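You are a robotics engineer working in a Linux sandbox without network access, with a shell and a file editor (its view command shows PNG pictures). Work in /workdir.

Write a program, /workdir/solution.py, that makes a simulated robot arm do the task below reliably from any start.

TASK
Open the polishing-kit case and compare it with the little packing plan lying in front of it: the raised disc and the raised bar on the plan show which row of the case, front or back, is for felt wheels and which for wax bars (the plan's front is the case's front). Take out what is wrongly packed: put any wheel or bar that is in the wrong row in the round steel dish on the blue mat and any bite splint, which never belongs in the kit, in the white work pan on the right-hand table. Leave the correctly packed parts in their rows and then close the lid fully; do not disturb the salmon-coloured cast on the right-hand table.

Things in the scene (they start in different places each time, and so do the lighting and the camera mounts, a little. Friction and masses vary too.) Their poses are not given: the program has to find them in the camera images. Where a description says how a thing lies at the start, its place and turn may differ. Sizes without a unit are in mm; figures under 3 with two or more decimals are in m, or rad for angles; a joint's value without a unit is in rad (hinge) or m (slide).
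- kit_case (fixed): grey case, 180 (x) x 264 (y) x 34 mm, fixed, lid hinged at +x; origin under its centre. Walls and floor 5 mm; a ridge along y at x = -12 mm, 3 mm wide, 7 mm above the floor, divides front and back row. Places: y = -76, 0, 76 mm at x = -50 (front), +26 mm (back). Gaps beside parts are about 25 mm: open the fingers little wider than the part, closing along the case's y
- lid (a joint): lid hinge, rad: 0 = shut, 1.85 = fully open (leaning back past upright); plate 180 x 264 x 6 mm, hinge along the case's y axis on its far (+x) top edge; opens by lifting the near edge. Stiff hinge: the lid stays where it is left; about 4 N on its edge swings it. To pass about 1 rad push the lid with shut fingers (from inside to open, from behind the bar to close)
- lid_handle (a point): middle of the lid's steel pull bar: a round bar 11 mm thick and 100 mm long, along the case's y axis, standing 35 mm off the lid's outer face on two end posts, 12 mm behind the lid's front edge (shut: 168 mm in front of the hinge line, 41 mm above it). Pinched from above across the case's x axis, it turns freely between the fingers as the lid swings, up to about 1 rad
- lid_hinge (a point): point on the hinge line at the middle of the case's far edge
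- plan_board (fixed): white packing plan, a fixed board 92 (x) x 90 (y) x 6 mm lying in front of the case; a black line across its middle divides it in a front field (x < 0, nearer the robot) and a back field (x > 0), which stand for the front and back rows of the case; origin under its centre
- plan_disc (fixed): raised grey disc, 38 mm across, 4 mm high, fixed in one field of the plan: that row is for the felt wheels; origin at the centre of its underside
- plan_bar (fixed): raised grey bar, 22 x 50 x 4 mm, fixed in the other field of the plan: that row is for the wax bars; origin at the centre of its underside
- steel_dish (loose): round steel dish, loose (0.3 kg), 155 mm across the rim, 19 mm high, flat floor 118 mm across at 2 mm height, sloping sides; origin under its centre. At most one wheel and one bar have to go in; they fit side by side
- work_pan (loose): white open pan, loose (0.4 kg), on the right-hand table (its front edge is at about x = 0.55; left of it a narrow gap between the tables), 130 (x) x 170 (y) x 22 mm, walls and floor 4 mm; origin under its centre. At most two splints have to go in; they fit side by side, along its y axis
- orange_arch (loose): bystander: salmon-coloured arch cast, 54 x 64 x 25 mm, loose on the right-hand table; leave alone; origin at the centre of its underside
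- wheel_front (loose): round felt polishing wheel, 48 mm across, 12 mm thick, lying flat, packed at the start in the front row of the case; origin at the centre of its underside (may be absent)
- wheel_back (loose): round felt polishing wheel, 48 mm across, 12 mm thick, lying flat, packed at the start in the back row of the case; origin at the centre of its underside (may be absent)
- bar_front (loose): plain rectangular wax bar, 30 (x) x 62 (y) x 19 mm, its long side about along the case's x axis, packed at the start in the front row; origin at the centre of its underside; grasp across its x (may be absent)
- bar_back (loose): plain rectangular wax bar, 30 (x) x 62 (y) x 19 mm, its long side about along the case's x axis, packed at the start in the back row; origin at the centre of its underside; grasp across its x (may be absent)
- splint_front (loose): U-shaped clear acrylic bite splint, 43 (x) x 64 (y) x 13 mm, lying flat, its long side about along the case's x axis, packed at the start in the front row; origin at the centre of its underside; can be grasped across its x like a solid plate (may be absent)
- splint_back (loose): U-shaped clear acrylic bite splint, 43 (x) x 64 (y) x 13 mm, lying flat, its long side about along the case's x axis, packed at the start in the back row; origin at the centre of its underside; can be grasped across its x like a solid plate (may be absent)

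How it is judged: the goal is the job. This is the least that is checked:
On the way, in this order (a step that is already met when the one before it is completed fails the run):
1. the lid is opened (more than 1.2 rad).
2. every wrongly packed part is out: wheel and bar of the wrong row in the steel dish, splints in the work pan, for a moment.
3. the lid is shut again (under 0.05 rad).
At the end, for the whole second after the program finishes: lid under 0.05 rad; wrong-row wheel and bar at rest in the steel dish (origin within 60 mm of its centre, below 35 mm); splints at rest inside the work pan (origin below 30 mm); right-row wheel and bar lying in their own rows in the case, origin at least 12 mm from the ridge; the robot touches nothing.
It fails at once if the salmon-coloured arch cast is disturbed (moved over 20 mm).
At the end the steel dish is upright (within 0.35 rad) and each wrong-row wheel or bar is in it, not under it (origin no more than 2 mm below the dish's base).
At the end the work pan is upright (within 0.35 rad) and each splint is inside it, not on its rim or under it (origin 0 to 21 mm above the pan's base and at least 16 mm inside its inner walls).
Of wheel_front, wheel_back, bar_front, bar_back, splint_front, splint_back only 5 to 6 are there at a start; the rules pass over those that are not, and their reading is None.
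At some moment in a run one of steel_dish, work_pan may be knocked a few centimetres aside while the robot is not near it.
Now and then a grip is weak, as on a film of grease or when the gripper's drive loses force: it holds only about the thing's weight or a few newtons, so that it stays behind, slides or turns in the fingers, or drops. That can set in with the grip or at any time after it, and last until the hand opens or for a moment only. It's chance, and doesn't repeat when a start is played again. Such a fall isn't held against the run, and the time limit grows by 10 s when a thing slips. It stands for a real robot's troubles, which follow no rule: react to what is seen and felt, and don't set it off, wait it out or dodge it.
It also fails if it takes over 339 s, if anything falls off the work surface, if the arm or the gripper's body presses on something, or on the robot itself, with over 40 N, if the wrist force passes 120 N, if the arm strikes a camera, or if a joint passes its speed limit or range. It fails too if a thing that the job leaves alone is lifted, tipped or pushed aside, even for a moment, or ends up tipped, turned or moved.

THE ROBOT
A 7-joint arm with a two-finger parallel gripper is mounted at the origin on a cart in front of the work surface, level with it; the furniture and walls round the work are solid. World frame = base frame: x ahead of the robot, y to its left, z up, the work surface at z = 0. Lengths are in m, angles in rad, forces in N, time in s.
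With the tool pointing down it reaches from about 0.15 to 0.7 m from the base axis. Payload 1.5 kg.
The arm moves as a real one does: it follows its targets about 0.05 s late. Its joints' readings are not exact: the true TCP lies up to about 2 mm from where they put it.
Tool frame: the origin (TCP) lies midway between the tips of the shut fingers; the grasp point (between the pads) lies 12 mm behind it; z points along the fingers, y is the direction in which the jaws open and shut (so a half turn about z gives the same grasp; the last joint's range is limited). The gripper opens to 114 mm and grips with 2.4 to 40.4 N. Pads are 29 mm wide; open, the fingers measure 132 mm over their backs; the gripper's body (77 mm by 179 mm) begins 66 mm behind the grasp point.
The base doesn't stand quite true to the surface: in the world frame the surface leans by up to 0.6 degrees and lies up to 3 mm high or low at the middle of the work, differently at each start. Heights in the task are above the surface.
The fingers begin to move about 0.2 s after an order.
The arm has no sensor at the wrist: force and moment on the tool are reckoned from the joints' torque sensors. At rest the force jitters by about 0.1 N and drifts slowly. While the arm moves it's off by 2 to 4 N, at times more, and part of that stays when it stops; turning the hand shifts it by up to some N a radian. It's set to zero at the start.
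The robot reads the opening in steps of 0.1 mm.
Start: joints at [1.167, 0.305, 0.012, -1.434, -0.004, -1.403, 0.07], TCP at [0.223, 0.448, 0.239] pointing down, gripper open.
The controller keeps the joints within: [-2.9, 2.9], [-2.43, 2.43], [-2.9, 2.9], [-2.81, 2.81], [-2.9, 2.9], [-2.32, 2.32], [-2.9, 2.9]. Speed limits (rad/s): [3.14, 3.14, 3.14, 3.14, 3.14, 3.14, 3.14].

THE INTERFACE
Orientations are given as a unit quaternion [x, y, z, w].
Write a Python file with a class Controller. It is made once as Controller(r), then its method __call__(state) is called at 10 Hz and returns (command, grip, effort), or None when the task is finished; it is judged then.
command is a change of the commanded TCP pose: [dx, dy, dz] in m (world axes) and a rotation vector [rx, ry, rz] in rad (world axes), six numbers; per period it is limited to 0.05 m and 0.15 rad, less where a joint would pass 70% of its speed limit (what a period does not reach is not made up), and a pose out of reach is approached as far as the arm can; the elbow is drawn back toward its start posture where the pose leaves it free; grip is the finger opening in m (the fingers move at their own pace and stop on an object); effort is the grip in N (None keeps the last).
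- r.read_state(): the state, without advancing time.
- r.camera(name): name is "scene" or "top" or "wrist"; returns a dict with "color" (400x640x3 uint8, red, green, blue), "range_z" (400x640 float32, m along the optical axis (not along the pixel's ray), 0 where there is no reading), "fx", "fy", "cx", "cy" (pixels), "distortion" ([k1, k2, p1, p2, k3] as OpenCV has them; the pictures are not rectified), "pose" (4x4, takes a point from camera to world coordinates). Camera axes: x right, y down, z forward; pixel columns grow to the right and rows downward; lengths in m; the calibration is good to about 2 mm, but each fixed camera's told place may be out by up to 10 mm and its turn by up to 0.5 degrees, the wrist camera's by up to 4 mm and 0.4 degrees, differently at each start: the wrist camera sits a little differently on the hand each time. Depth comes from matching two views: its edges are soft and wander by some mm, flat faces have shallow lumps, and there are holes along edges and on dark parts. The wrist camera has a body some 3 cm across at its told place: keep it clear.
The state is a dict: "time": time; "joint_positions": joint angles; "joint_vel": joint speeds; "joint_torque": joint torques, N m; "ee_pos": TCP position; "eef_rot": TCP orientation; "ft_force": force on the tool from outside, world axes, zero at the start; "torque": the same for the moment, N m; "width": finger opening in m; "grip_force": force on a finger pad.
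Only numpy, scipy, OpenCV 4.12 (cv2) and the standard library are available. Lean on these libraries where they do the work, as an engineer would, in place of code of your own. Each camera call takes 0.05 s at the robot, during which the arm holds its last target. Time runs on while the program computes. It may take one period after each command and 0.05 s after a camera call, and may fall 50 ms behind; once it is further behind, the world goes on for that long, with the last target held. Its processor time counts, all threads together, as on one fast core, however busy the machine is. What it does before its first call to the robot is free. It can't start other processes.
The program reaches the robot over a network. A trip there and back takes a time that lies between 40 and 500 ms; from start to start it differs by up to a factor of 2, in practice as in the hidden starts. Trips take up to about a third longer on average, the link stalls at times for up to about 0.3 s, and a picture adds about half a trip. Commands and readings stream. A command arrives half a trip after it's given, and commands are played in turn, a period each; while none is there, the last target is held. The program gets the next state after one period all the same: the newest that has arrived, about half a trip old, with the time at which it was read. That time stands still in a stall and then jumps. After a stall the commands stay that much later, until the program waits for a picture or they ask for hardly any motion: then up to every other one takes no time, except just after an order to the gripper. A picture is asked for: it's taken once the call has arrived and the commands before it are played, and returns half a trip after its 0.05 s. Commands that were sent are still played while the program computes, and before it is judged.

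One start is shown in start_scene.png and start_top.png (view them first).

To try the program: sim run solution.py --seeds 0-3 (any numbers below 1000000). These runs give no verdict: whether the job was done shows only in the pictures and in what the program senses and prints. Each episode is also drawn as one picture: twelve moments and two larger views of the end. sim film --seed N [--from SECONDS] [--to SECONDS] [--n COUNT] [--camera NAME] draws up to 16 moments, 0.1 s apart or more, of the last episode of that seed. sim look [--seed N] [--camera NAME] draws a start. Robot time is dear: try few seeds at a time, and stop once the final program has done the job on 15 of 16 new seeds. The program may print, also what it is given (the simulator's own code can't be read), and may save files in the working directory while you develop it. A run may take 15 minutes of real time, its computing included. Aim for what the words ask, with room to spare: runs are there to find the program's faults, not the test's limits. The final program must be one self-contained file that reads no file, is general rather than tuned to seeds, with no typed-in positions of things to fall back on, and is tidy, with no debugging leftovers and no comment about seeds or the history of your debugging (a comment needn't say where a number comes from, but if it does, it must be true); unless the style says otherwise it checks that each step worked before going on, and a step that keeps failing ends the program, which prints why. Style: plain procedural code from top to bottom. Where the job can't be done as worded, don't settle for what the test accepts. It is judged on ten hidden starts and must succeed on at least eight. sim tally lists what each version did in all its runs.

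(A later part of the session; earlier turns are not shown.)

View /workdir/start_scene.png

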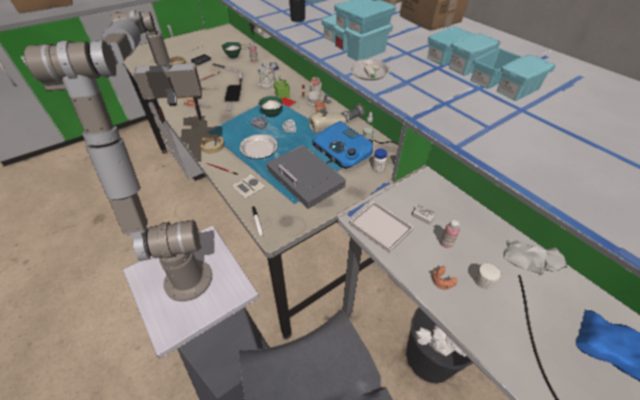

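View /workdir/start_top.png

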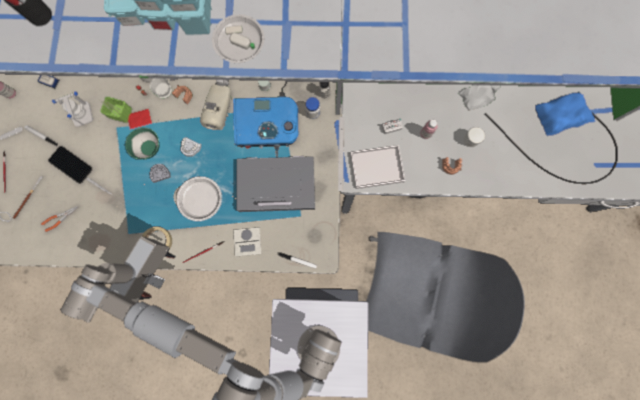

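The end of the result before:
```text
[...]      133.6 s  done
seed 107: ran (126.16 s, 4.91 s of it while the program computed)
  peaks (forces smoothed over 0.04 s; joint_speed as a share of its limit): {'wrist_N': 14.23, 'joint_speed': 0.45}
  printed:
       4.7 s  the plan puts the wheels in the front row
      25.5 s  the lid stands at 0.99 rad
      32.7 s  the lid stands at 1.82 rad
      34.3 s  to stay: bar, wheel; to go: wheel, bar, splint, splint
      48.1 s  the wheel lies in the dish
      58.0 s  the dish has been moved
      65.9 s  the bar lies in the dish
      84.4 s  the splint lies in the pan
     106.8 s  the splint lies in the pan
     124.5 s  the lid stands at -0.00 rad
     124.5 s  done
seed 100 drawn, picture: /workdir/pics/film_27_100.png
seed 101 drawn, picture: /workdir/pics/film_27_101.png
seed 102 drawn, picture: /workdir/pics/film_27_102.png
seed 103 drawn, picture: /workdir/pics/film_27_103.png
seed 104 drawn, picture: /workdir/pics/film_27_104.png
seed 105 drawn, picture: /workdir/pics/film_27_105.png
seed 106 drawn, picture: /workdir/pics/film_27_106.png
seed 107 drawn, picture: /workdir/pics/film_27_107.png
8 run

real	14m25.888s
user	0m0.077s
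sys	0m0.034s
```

```bash
cd /workdir; cat > dev/verify.py <<'E'
import sys,subprocess,cv2,numpy as np,glob,re
tiles=[]
for a in sys.argv[2:]:
    seed,t=a.split(':')
    o=subprocess.run(['sim','film','--seed',seed,'--from',str(float(t)+4.9),'--to',str(float(t)+5.0),'--n','1','--camera','wrist'],capture_output=True,text=True).stdout
    w=cv2.imread(re.search(r'/workdir\S+png',o).group()); 
    if not tiles: print(w.shape)
    f=cv2.imread(sorted(glob.glob('/workdir/pics/film_*_%s.png'%seed))[-1])
    top=cv2.resize(f[675+90:675+330,600+60:600+480],(525,300),interpolation=cv2.INTER_CUBIC)
    cols=np.flatnonzero(w.std(axis=(0,2))>3);w=w[:,:cols[-1]+1]
    t=np.hstack([cv2.resize(w,(400,300)),top]);cv2.putText(t,seed,(410,25),0,.8,(0,0,255),2);tiles.append(t)
cv2.imwrite(sys.argv[1],np.vstack([np.hstack(tiles[i:i+2]) for i in range(0,len(tiles),2)]))
E
python3 dev/verify.py dev/a.png 100:84.9 101:98.6 102:89.2 103:93.7 104:112.1 105:109.8 106:115.0 107:106.8
```

View /workdir/dev/a.png

```text
(450, 1200, 3)
```

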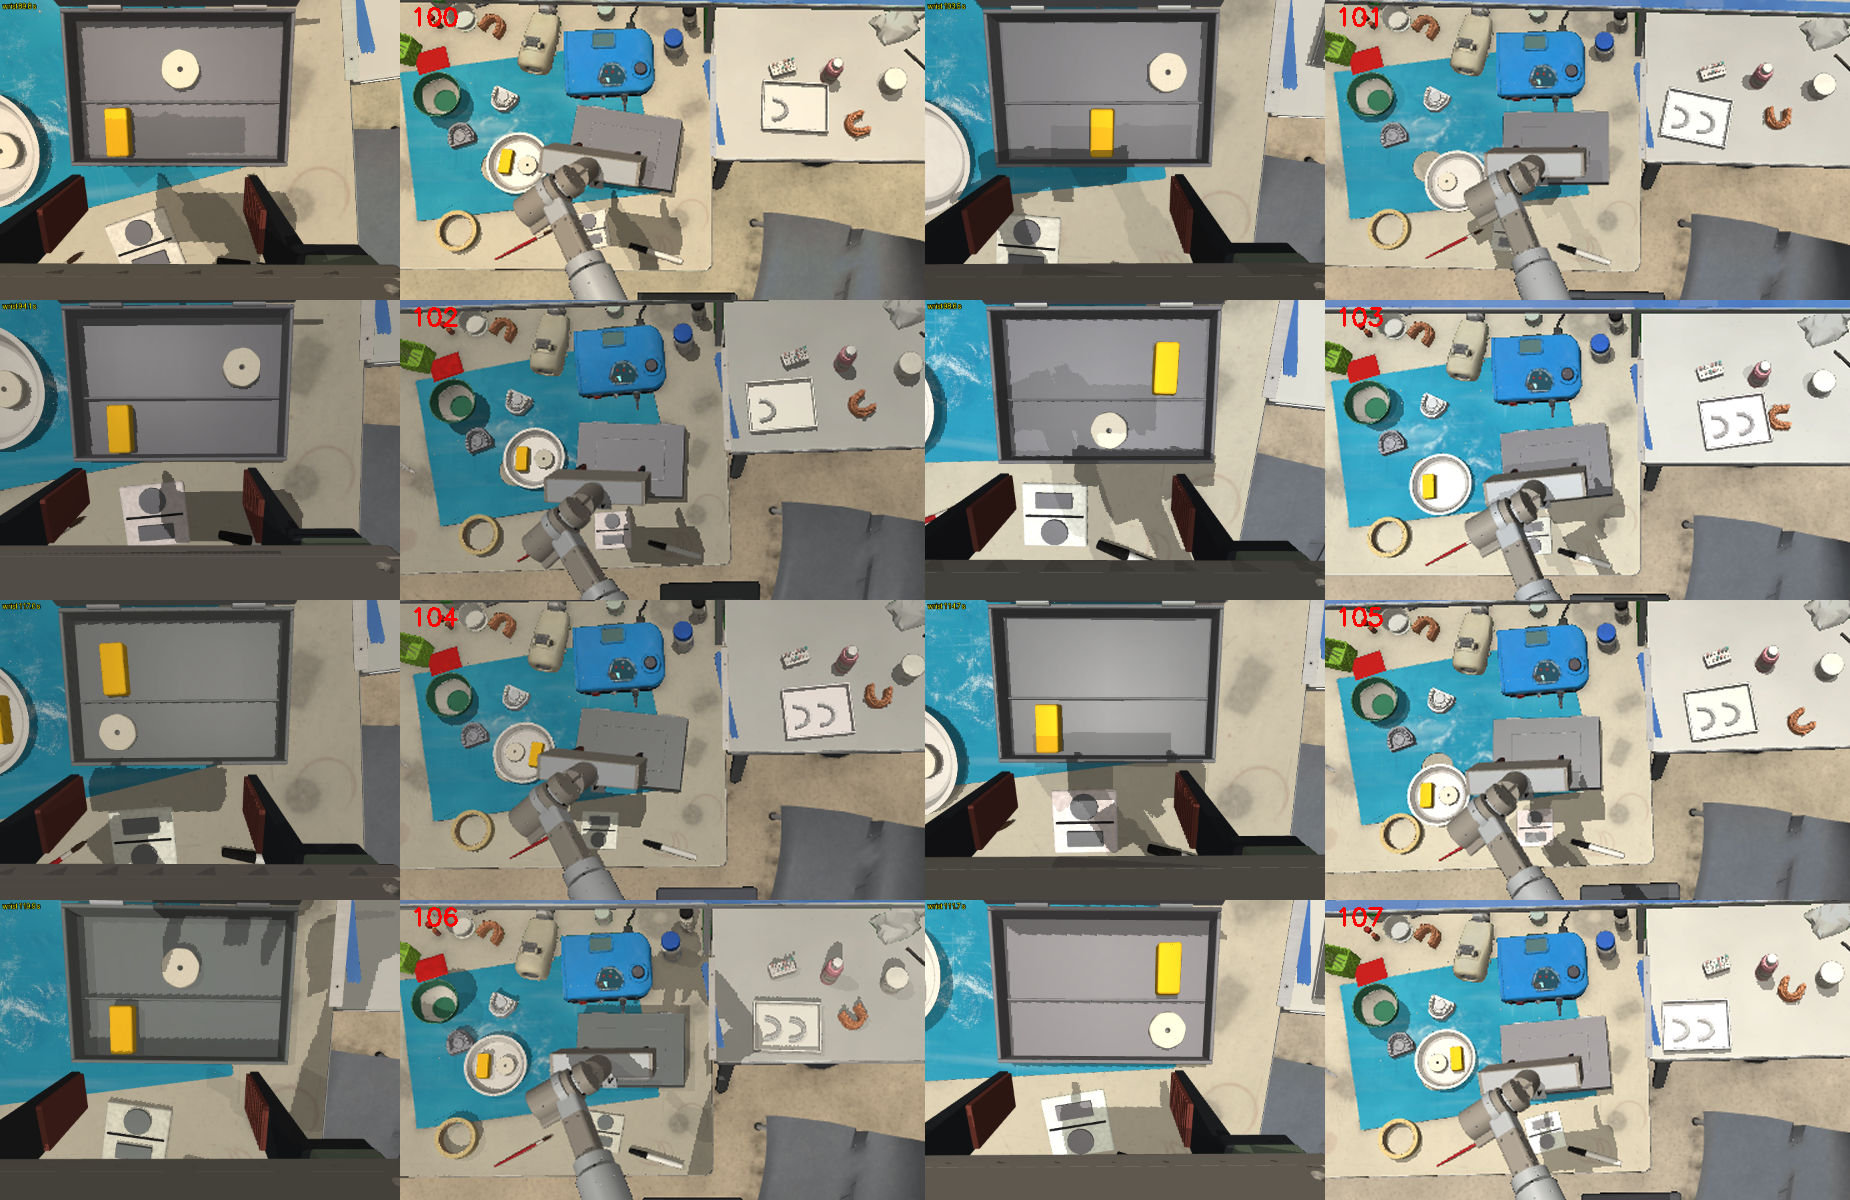

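```bash
cd /workdir; sim film --seed 103 --from 0 --to 114 --n 4 --camera top; time sim run solution.py --seeds 108-115 | tee dev/batch2.txt
```

```text
picture: /workdir/pics/part_10_103.png
seed 108: ran (110.58 s, 3.77 s of it while the program computed)
  peaks (forces smoothed over 0.04 s; joint_speed as a share of its limit): {'wrist_N': 11.57, 'joint_speed': 0.51}
  printed:
       4.8 s  the plan puts the wheels in the front row
      25.4 s  the lid stands at 1.01 rad
      32.5 s  the lid stands at 1.83 rad
      33.8 s  to stay: bar, wheel; to go: bar, splint, splint
      47.6 s  the bar lies in the dish
      66.9 s  the splint lies in the pan
      90.4 s  the splint lies in the pan
     109.0 s  the lid stands at -0.01 rad
     109.0 s  done
seed 109: ran (120.37 s, 4.19 s of it while the program computed)
  peaks (forces smoothed over 0.04 s; joint_speed as a share of its limit): {'wrist_N': 12.26, 'joint_speed': 0.45}
  printed:
       4.8 s  the plan puts the wheels in the back row
      24.9 s  the lid stands at 1.01 rad
      32.2 s  the lid stands at 1.83 rad
      33.5 s  to stay: bar, wheel; to go: bar, wheel, splint, splint
      48.2 s  the bar lies in the dish
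      62.1 s  the wheel lies in the dish
      80.6 s  the splint lies in the pan
     100.8 s  the splint lies in the pan
     118.8 s  the lid stands at -0.01 rad
     118.8 s  done
seed 110: ran (132.18 s, 4.75 s of it while the program computed)
  peaks (forces smoothed over 0.04 s; joint_speed as a share of its limit): {'wrist_N': 11.88, 'joint_speed': 0.47}
  printed:
       5.0 s  the plan puts the wheels in the back row
      26.2 s  the lid stands at 1.00 rad
      34.0 s  the lid stands at 1.82 rad
      35.5 s  to stay: bar; to go: bar, wheel, splint, splint
      51.9 s  the bar lies in the dish
      69.8 s  the wheel lies in the dish
      83.0 s  the pan has been moved
      90.4 s  the splint lies in the pan
     112.8 s  the splint lies in the pan
     130.5 s  the lid stands at -0.01 rad
     130.5 s  done
seed 111: ran (144.03 s, 4.8 s of it while the program computed)
  peaks (forces smoothed over 0.04 s; joint_speed as a share of its limit): {'wrist_N': 10.73, 'joint_speed': 0.48}
  printed:
       4.9 s  the plan puts the wheels in the front row
      25.2 s  the lid stands at 1.00 rad
      32.7 s  the lid stands at 1.82 rad
      34.6 s  to stay: bar; to go: wheel, bar, splint, splint
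      45.0 s  the dish has been moved
      51.7 s  the wheel lies in the dish
      59.7 s  the bar has slipped from the fingers
      75.0 s  the bar lies in the dish
      82.1 s  the splint has slipped from the fingers
     100.5 s  the splint lies in the pan
     123.1 s  the splint lies in the pan
     142.3 s  the lid stands at -0.01 rad
     142.3 s  done
seed 112: ran (125.31 s, 4.67 s of it while the program computed)
  peaks (forces smoothed over 0.04 s; joint_speed as a share of its limit): {'wrist_N': 11.36, 'joint_speed': 0.47}
  printed:
       5.0 s  the plan puts the wheels in the front row
      24.8 s  the lid stands at 0.99 rad
      31.9 s  the lid stands at 1.82 rad
      33.3 s  to stay: bar, wheel; to go: wheel, bar, splint, splint
      49.4 s  the wheel lies in the dish
      60.2 s  the dish has been moved
      67.0 s  the bar lies in the dish
      84.5 s  the splint lies in the pan
     105.5 s  the splint lies in the pan
     123.7 s  the lid stands at -0.01 rad
     123.7 s  done
seed 113: ran (103.97 s, 4.65 s of it while the program computed)
  peaks (forces smoothed over 0.04 s; joint_speed as a share of its limit): {'wrist_N': 13.35, 'joint_speed': 0.42}
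  printed:
       5.5 s  the plan puts the wheels in the back row
      26.1 s  the lid stands at 1.00 rad
      33.4 s  the lid stands at 1.83 rad
      35.0 s  to stay: bar, wheel; to go: bar, wheel, splint
      49.8 s  the bar lies in the dish
      65.2 s  the wheel lies in the dish
      83.9 s  the splint lies in the pan
     102.3 s  the lid stands at -0.01 rad
     102.3 s  done
seed 114: ran (107.35 s, 4.18 s of it while the program computed)
  peaks (forces smoothed over 0.04 s; joint_speed as a share of its limit): {'wrist_N': 11.79, 'joint_speed': 0.4}
  printed:
       5.6 s  the plan puts the wheels in the back row
      26.4 s  the lid stands at 1.01 rad
      34.0 s  the lid stands at 1.83 rad
      35.5 s  to stay: bar, wheel; to go: bar, wheel, splint
      44.7 s  the dish has been moved
      51.9 s  the bar lies in the dish
      67.4 s  the wheel lies in the dish
      87.4 s  the splint lies in the pan
     105.7 s  the lid stands at -0.01 rad
     105.7 s  done
seed 115: ran (137.19 s, 5.12 s of it while the program computed)
  peaks (forces smoothed over 0.04 s; joint_speed as a share of its limit): {'wrist_N': 10.2, 'joint_speed': 0.48}
  printed:
       5.0 s  the plan puts the wheels in the front row
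      25.6 s  the lid stands at 1.00 rad
      33.2 s  the lid stands at 1.82 rad
      34.8 s  to stay: bar, wheel; to go: wheel, bar, splint, splint
      44.8 s  the dish has been moved
      51.6 s  the wheel lies in the dish
      69.2 s  the bar lies in the dish
      88.7 s  the splint lies in the pan
      98.8 s  the splint has slipped from the fingers
     116.9 s  the splint lies in the pan
     135.5 s  the lid stands at -0.01 rad
     135.5 s  done
seed 108 drawn, picture: /workdir/pics/film_35_108.png
seed 109 drawn, picture: /workdir/pics/film_35_109.png
seed 110 drawn, picture: /workdir/pics/film_35_110.png
seed 111 drawn, picture: /workdir/pics/film_35_111.png
seed 112 drawn, picture: /workdir/pics/film_35_112.png
seed 113 drawn, picture: /workdir/pics/film_35_113.png
seed 114 drawn, picture: /workdir/pics/film_35_114.png
seed 115 drawn, picture: /workdir/pics/film_35_115.png
8 run

real	17m34.780s
user	0m0.050s
sys	0m0.025s
```

```bash
cd /workdir; python3 dev/verify.py dev/a.png 108:90.4 109:100.8 110:112.8 111:123.1 112:105.5 113:83.9 114:87.4 115:116.9; sim film --seed 111 --from 56 --to 86 --n 16 --camera wrist; sim film --seed 115 --from 95 --to 103 --n 8 --camera wrist; sim tally
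```

View /workdir/dev/a.png

View /workdir/pics/part_10_103.png

```text
(450, 1200, 3)
picture: /workdir/pics/part_19_111.png
picture: /workdir/pics/part_20_115.png
version 1, dev/dump.py: 6 runs, on seeds 0-5; peak wrist force 1 N, highest fall 0 mm, largest shift of a thing to be left alone 0 mm
version 2, dev/ex1.py: 1 runs, on seeds 0; peak wrist force 12 N, highest fall 0 mm, largest shift of a thing to be left alone 0 mm
version 3, dev/rec.py: 4 runs, on seeds 0-3; peak wrist force 16 N, highest fall 1 mm, largest shift of a thing to be left alone 0 mm
version 4, dev/drop.py: 4 runs, on seeds 4-7; peak wrist force 14 N, highest fall 337 mm, largest shift of a thing to be left alone 0 mm
version 5, dev/drop.py: 4 runs, on seeds 8-11; peak wrist force 28 N, highest fall 53 mm, largest shift of a thing to be left alone 0 mm
version 6, solution.py as it stands: 16 runs, on seeds 100-115; peak wrist force 16 N, highest fall 1 mm, largest shift of a thing to be left alone 2 mm
```

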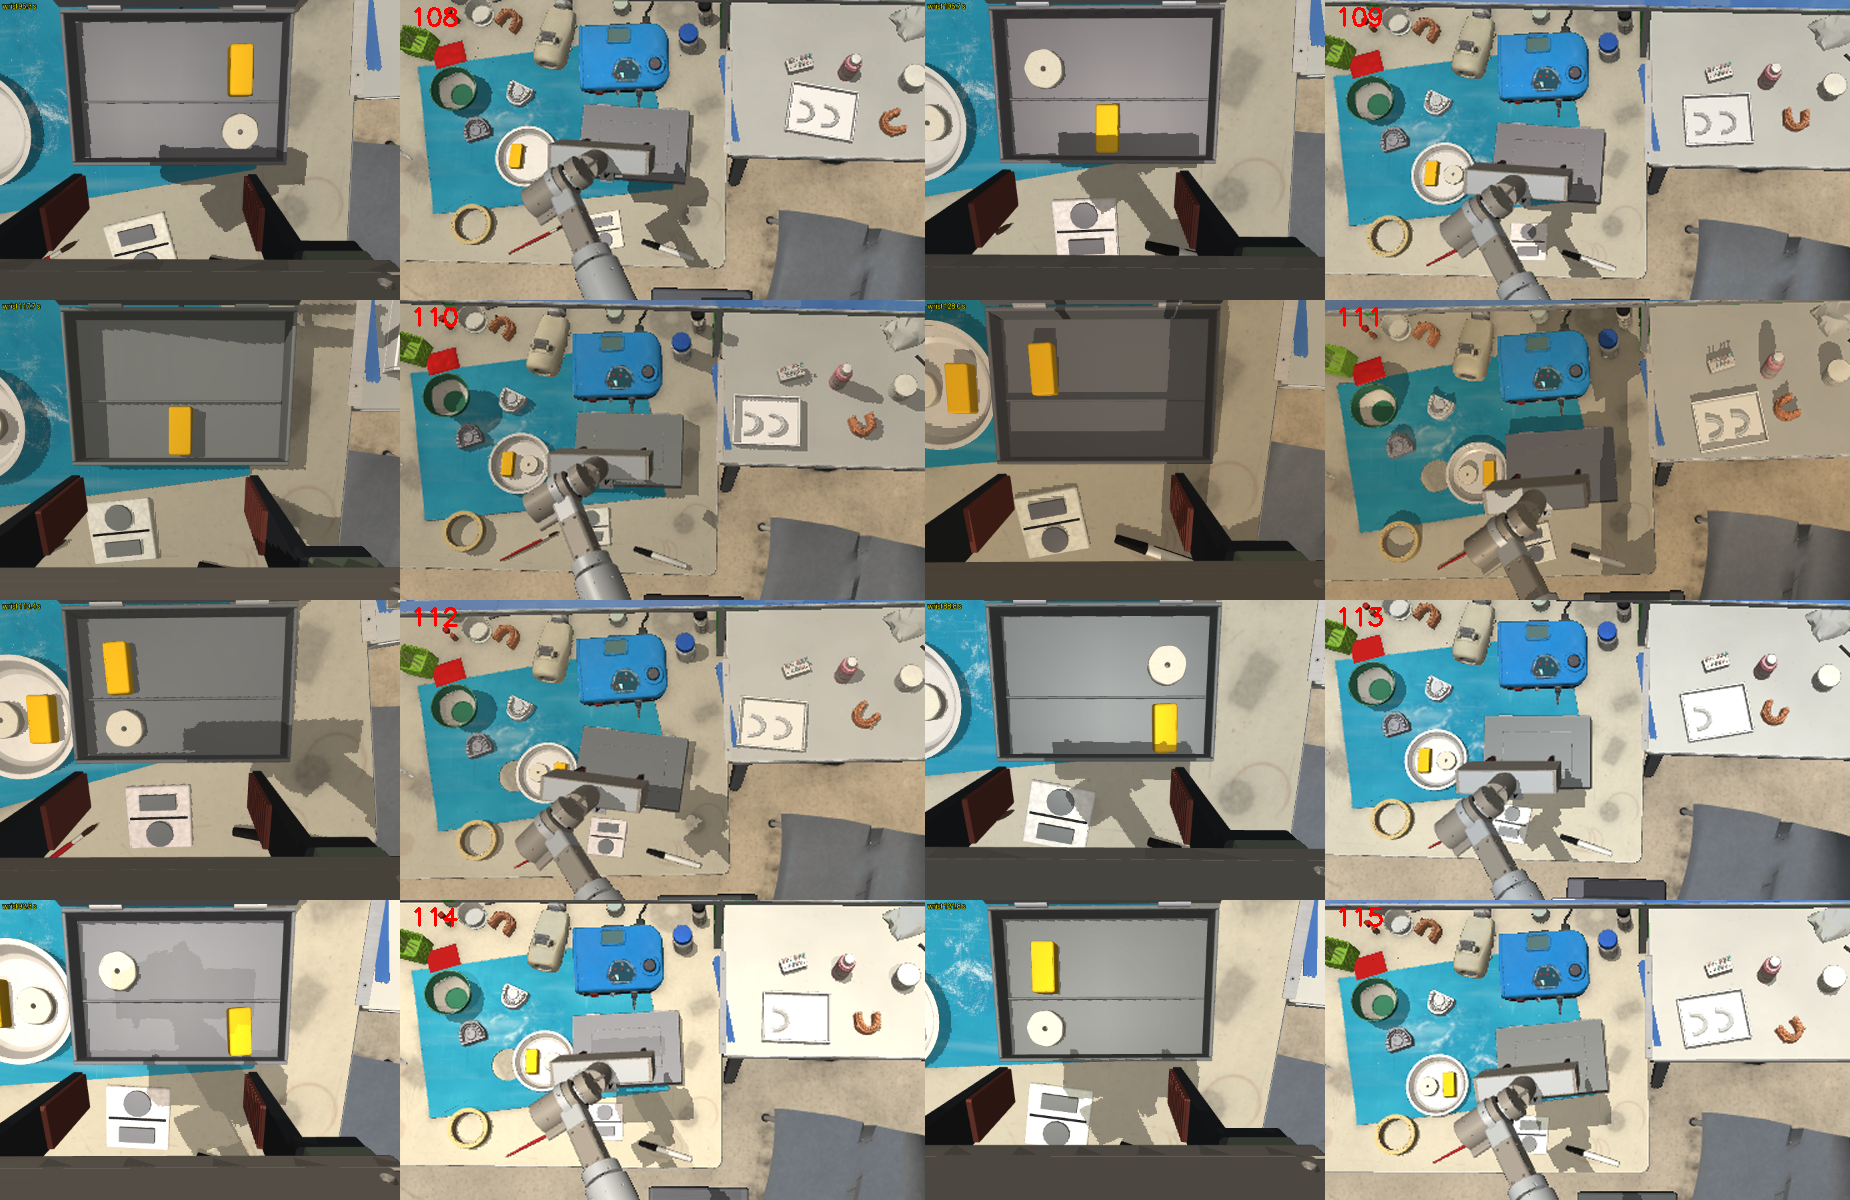

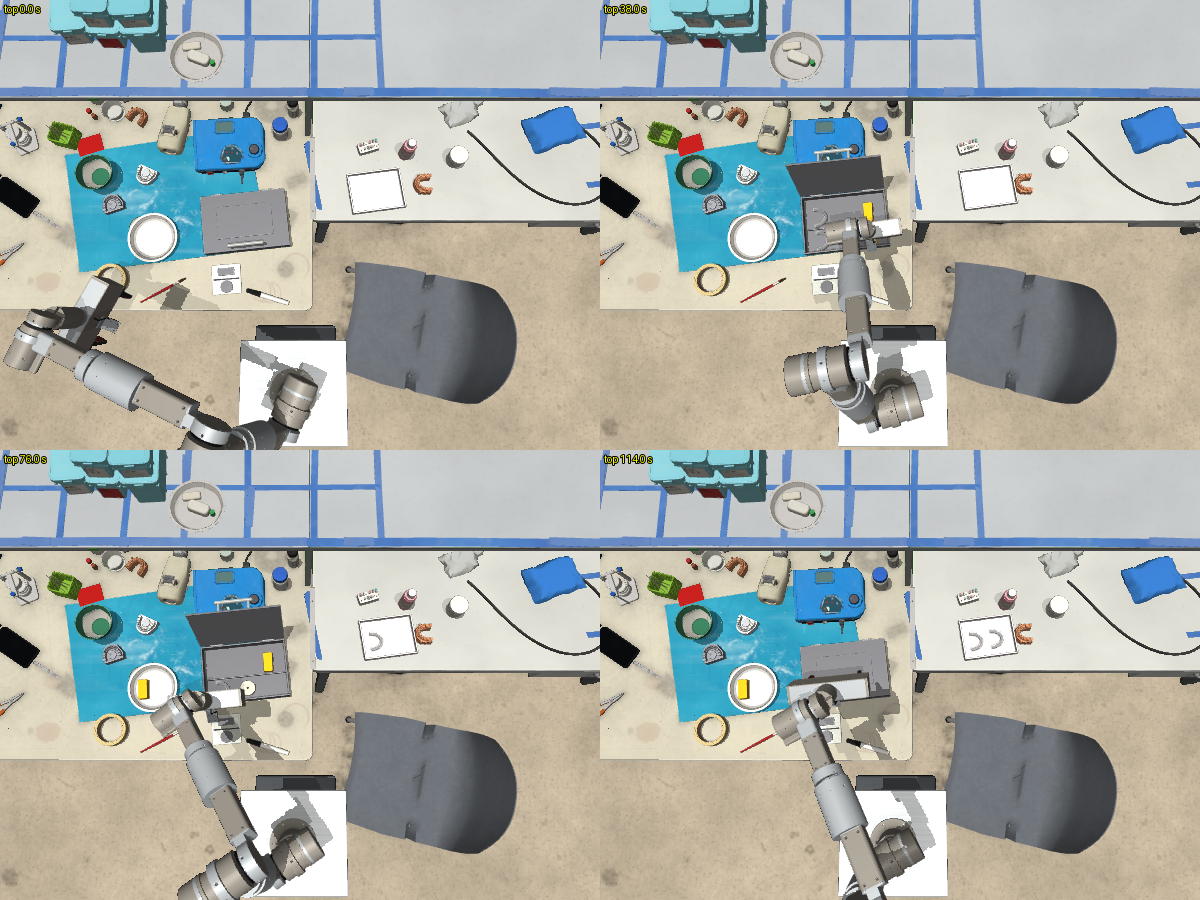

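View /workdir/pics/part_19_111.png

View /workdir/pics/part_20_115.png

```bash
cd /workdir; grep -nE "open\(|pickle|seed|print\(" solution.py; rm -rf __pycache__ dev/*.pkl dev/old; ls
```

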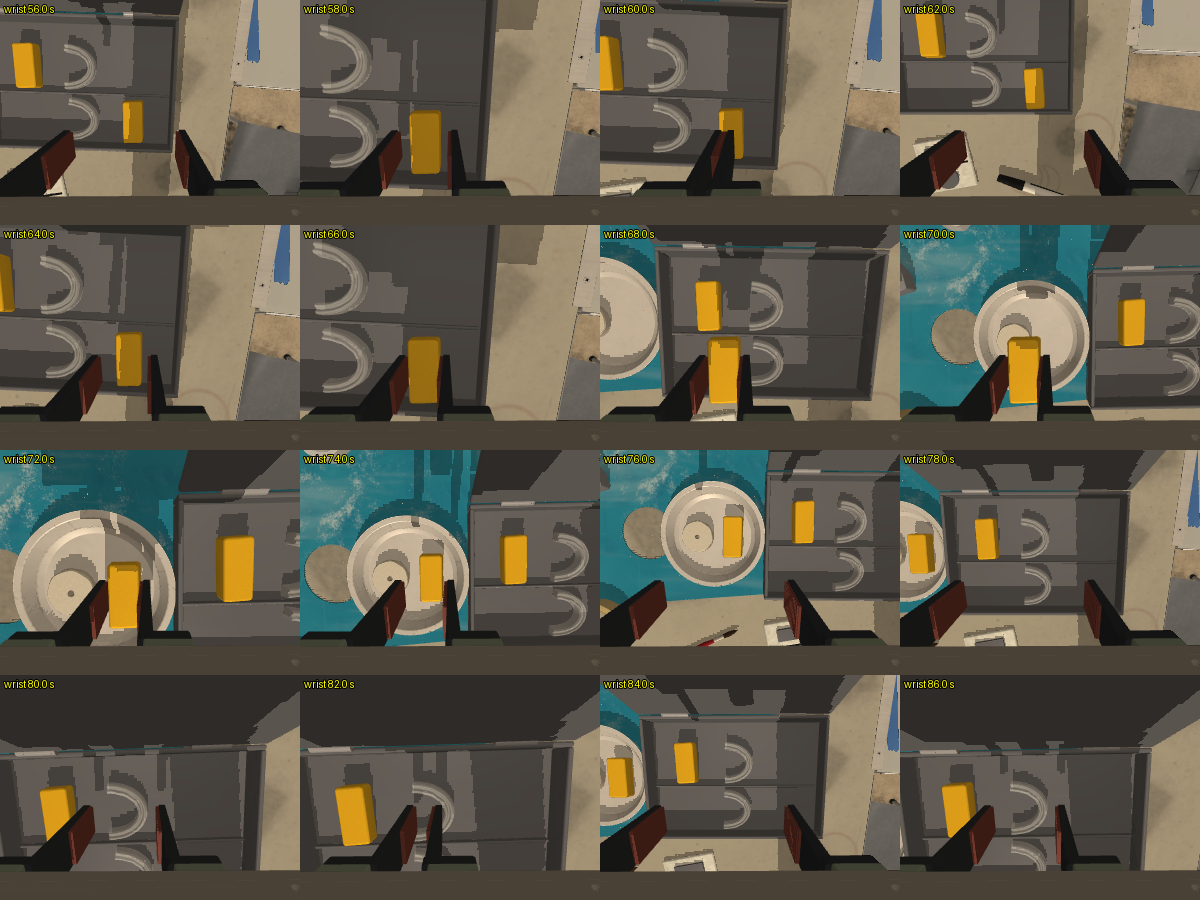

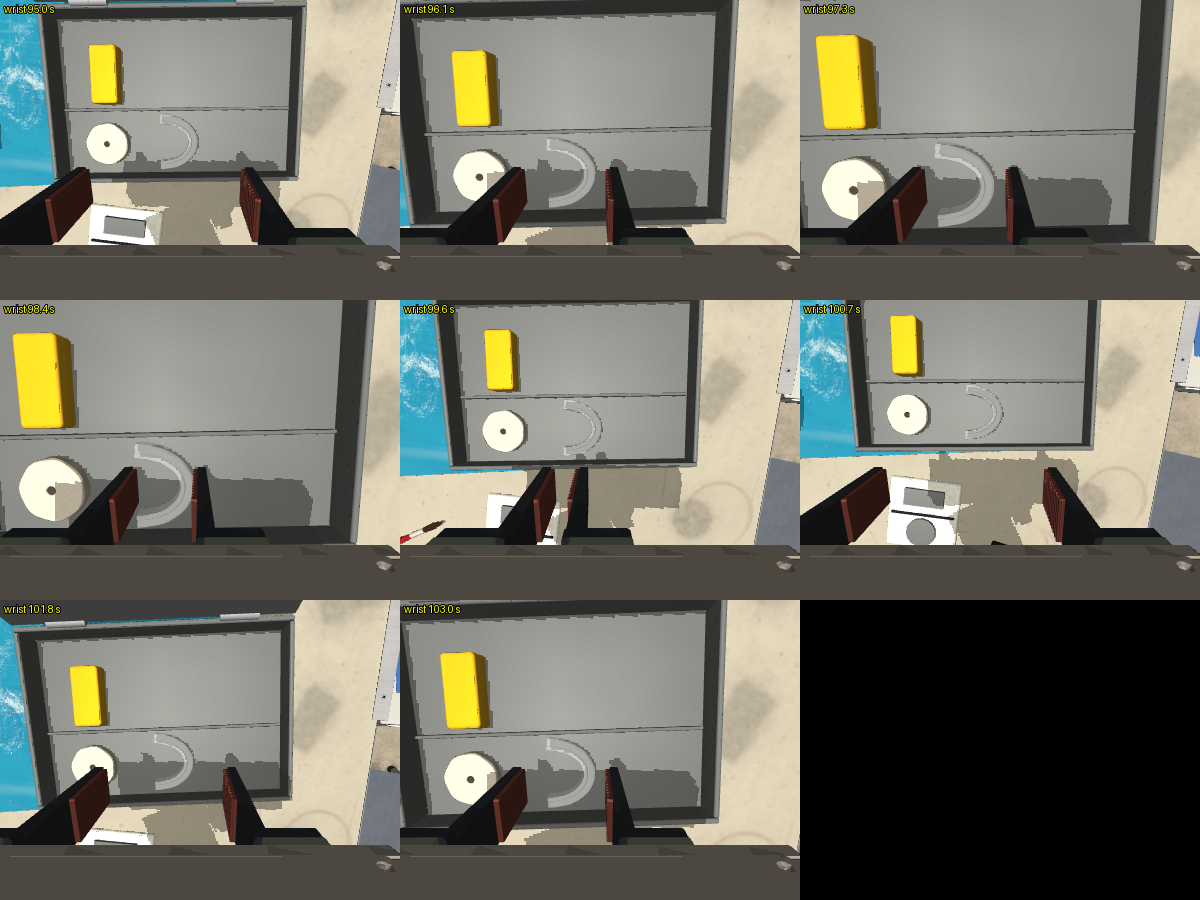

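```text
56:    print(f"{arm.state['time']:6.1f} s  {text}")
651:def push_lid_open(arm, case, angle):
dev
pics
solution.py
start_scene.png
start_top.png
```

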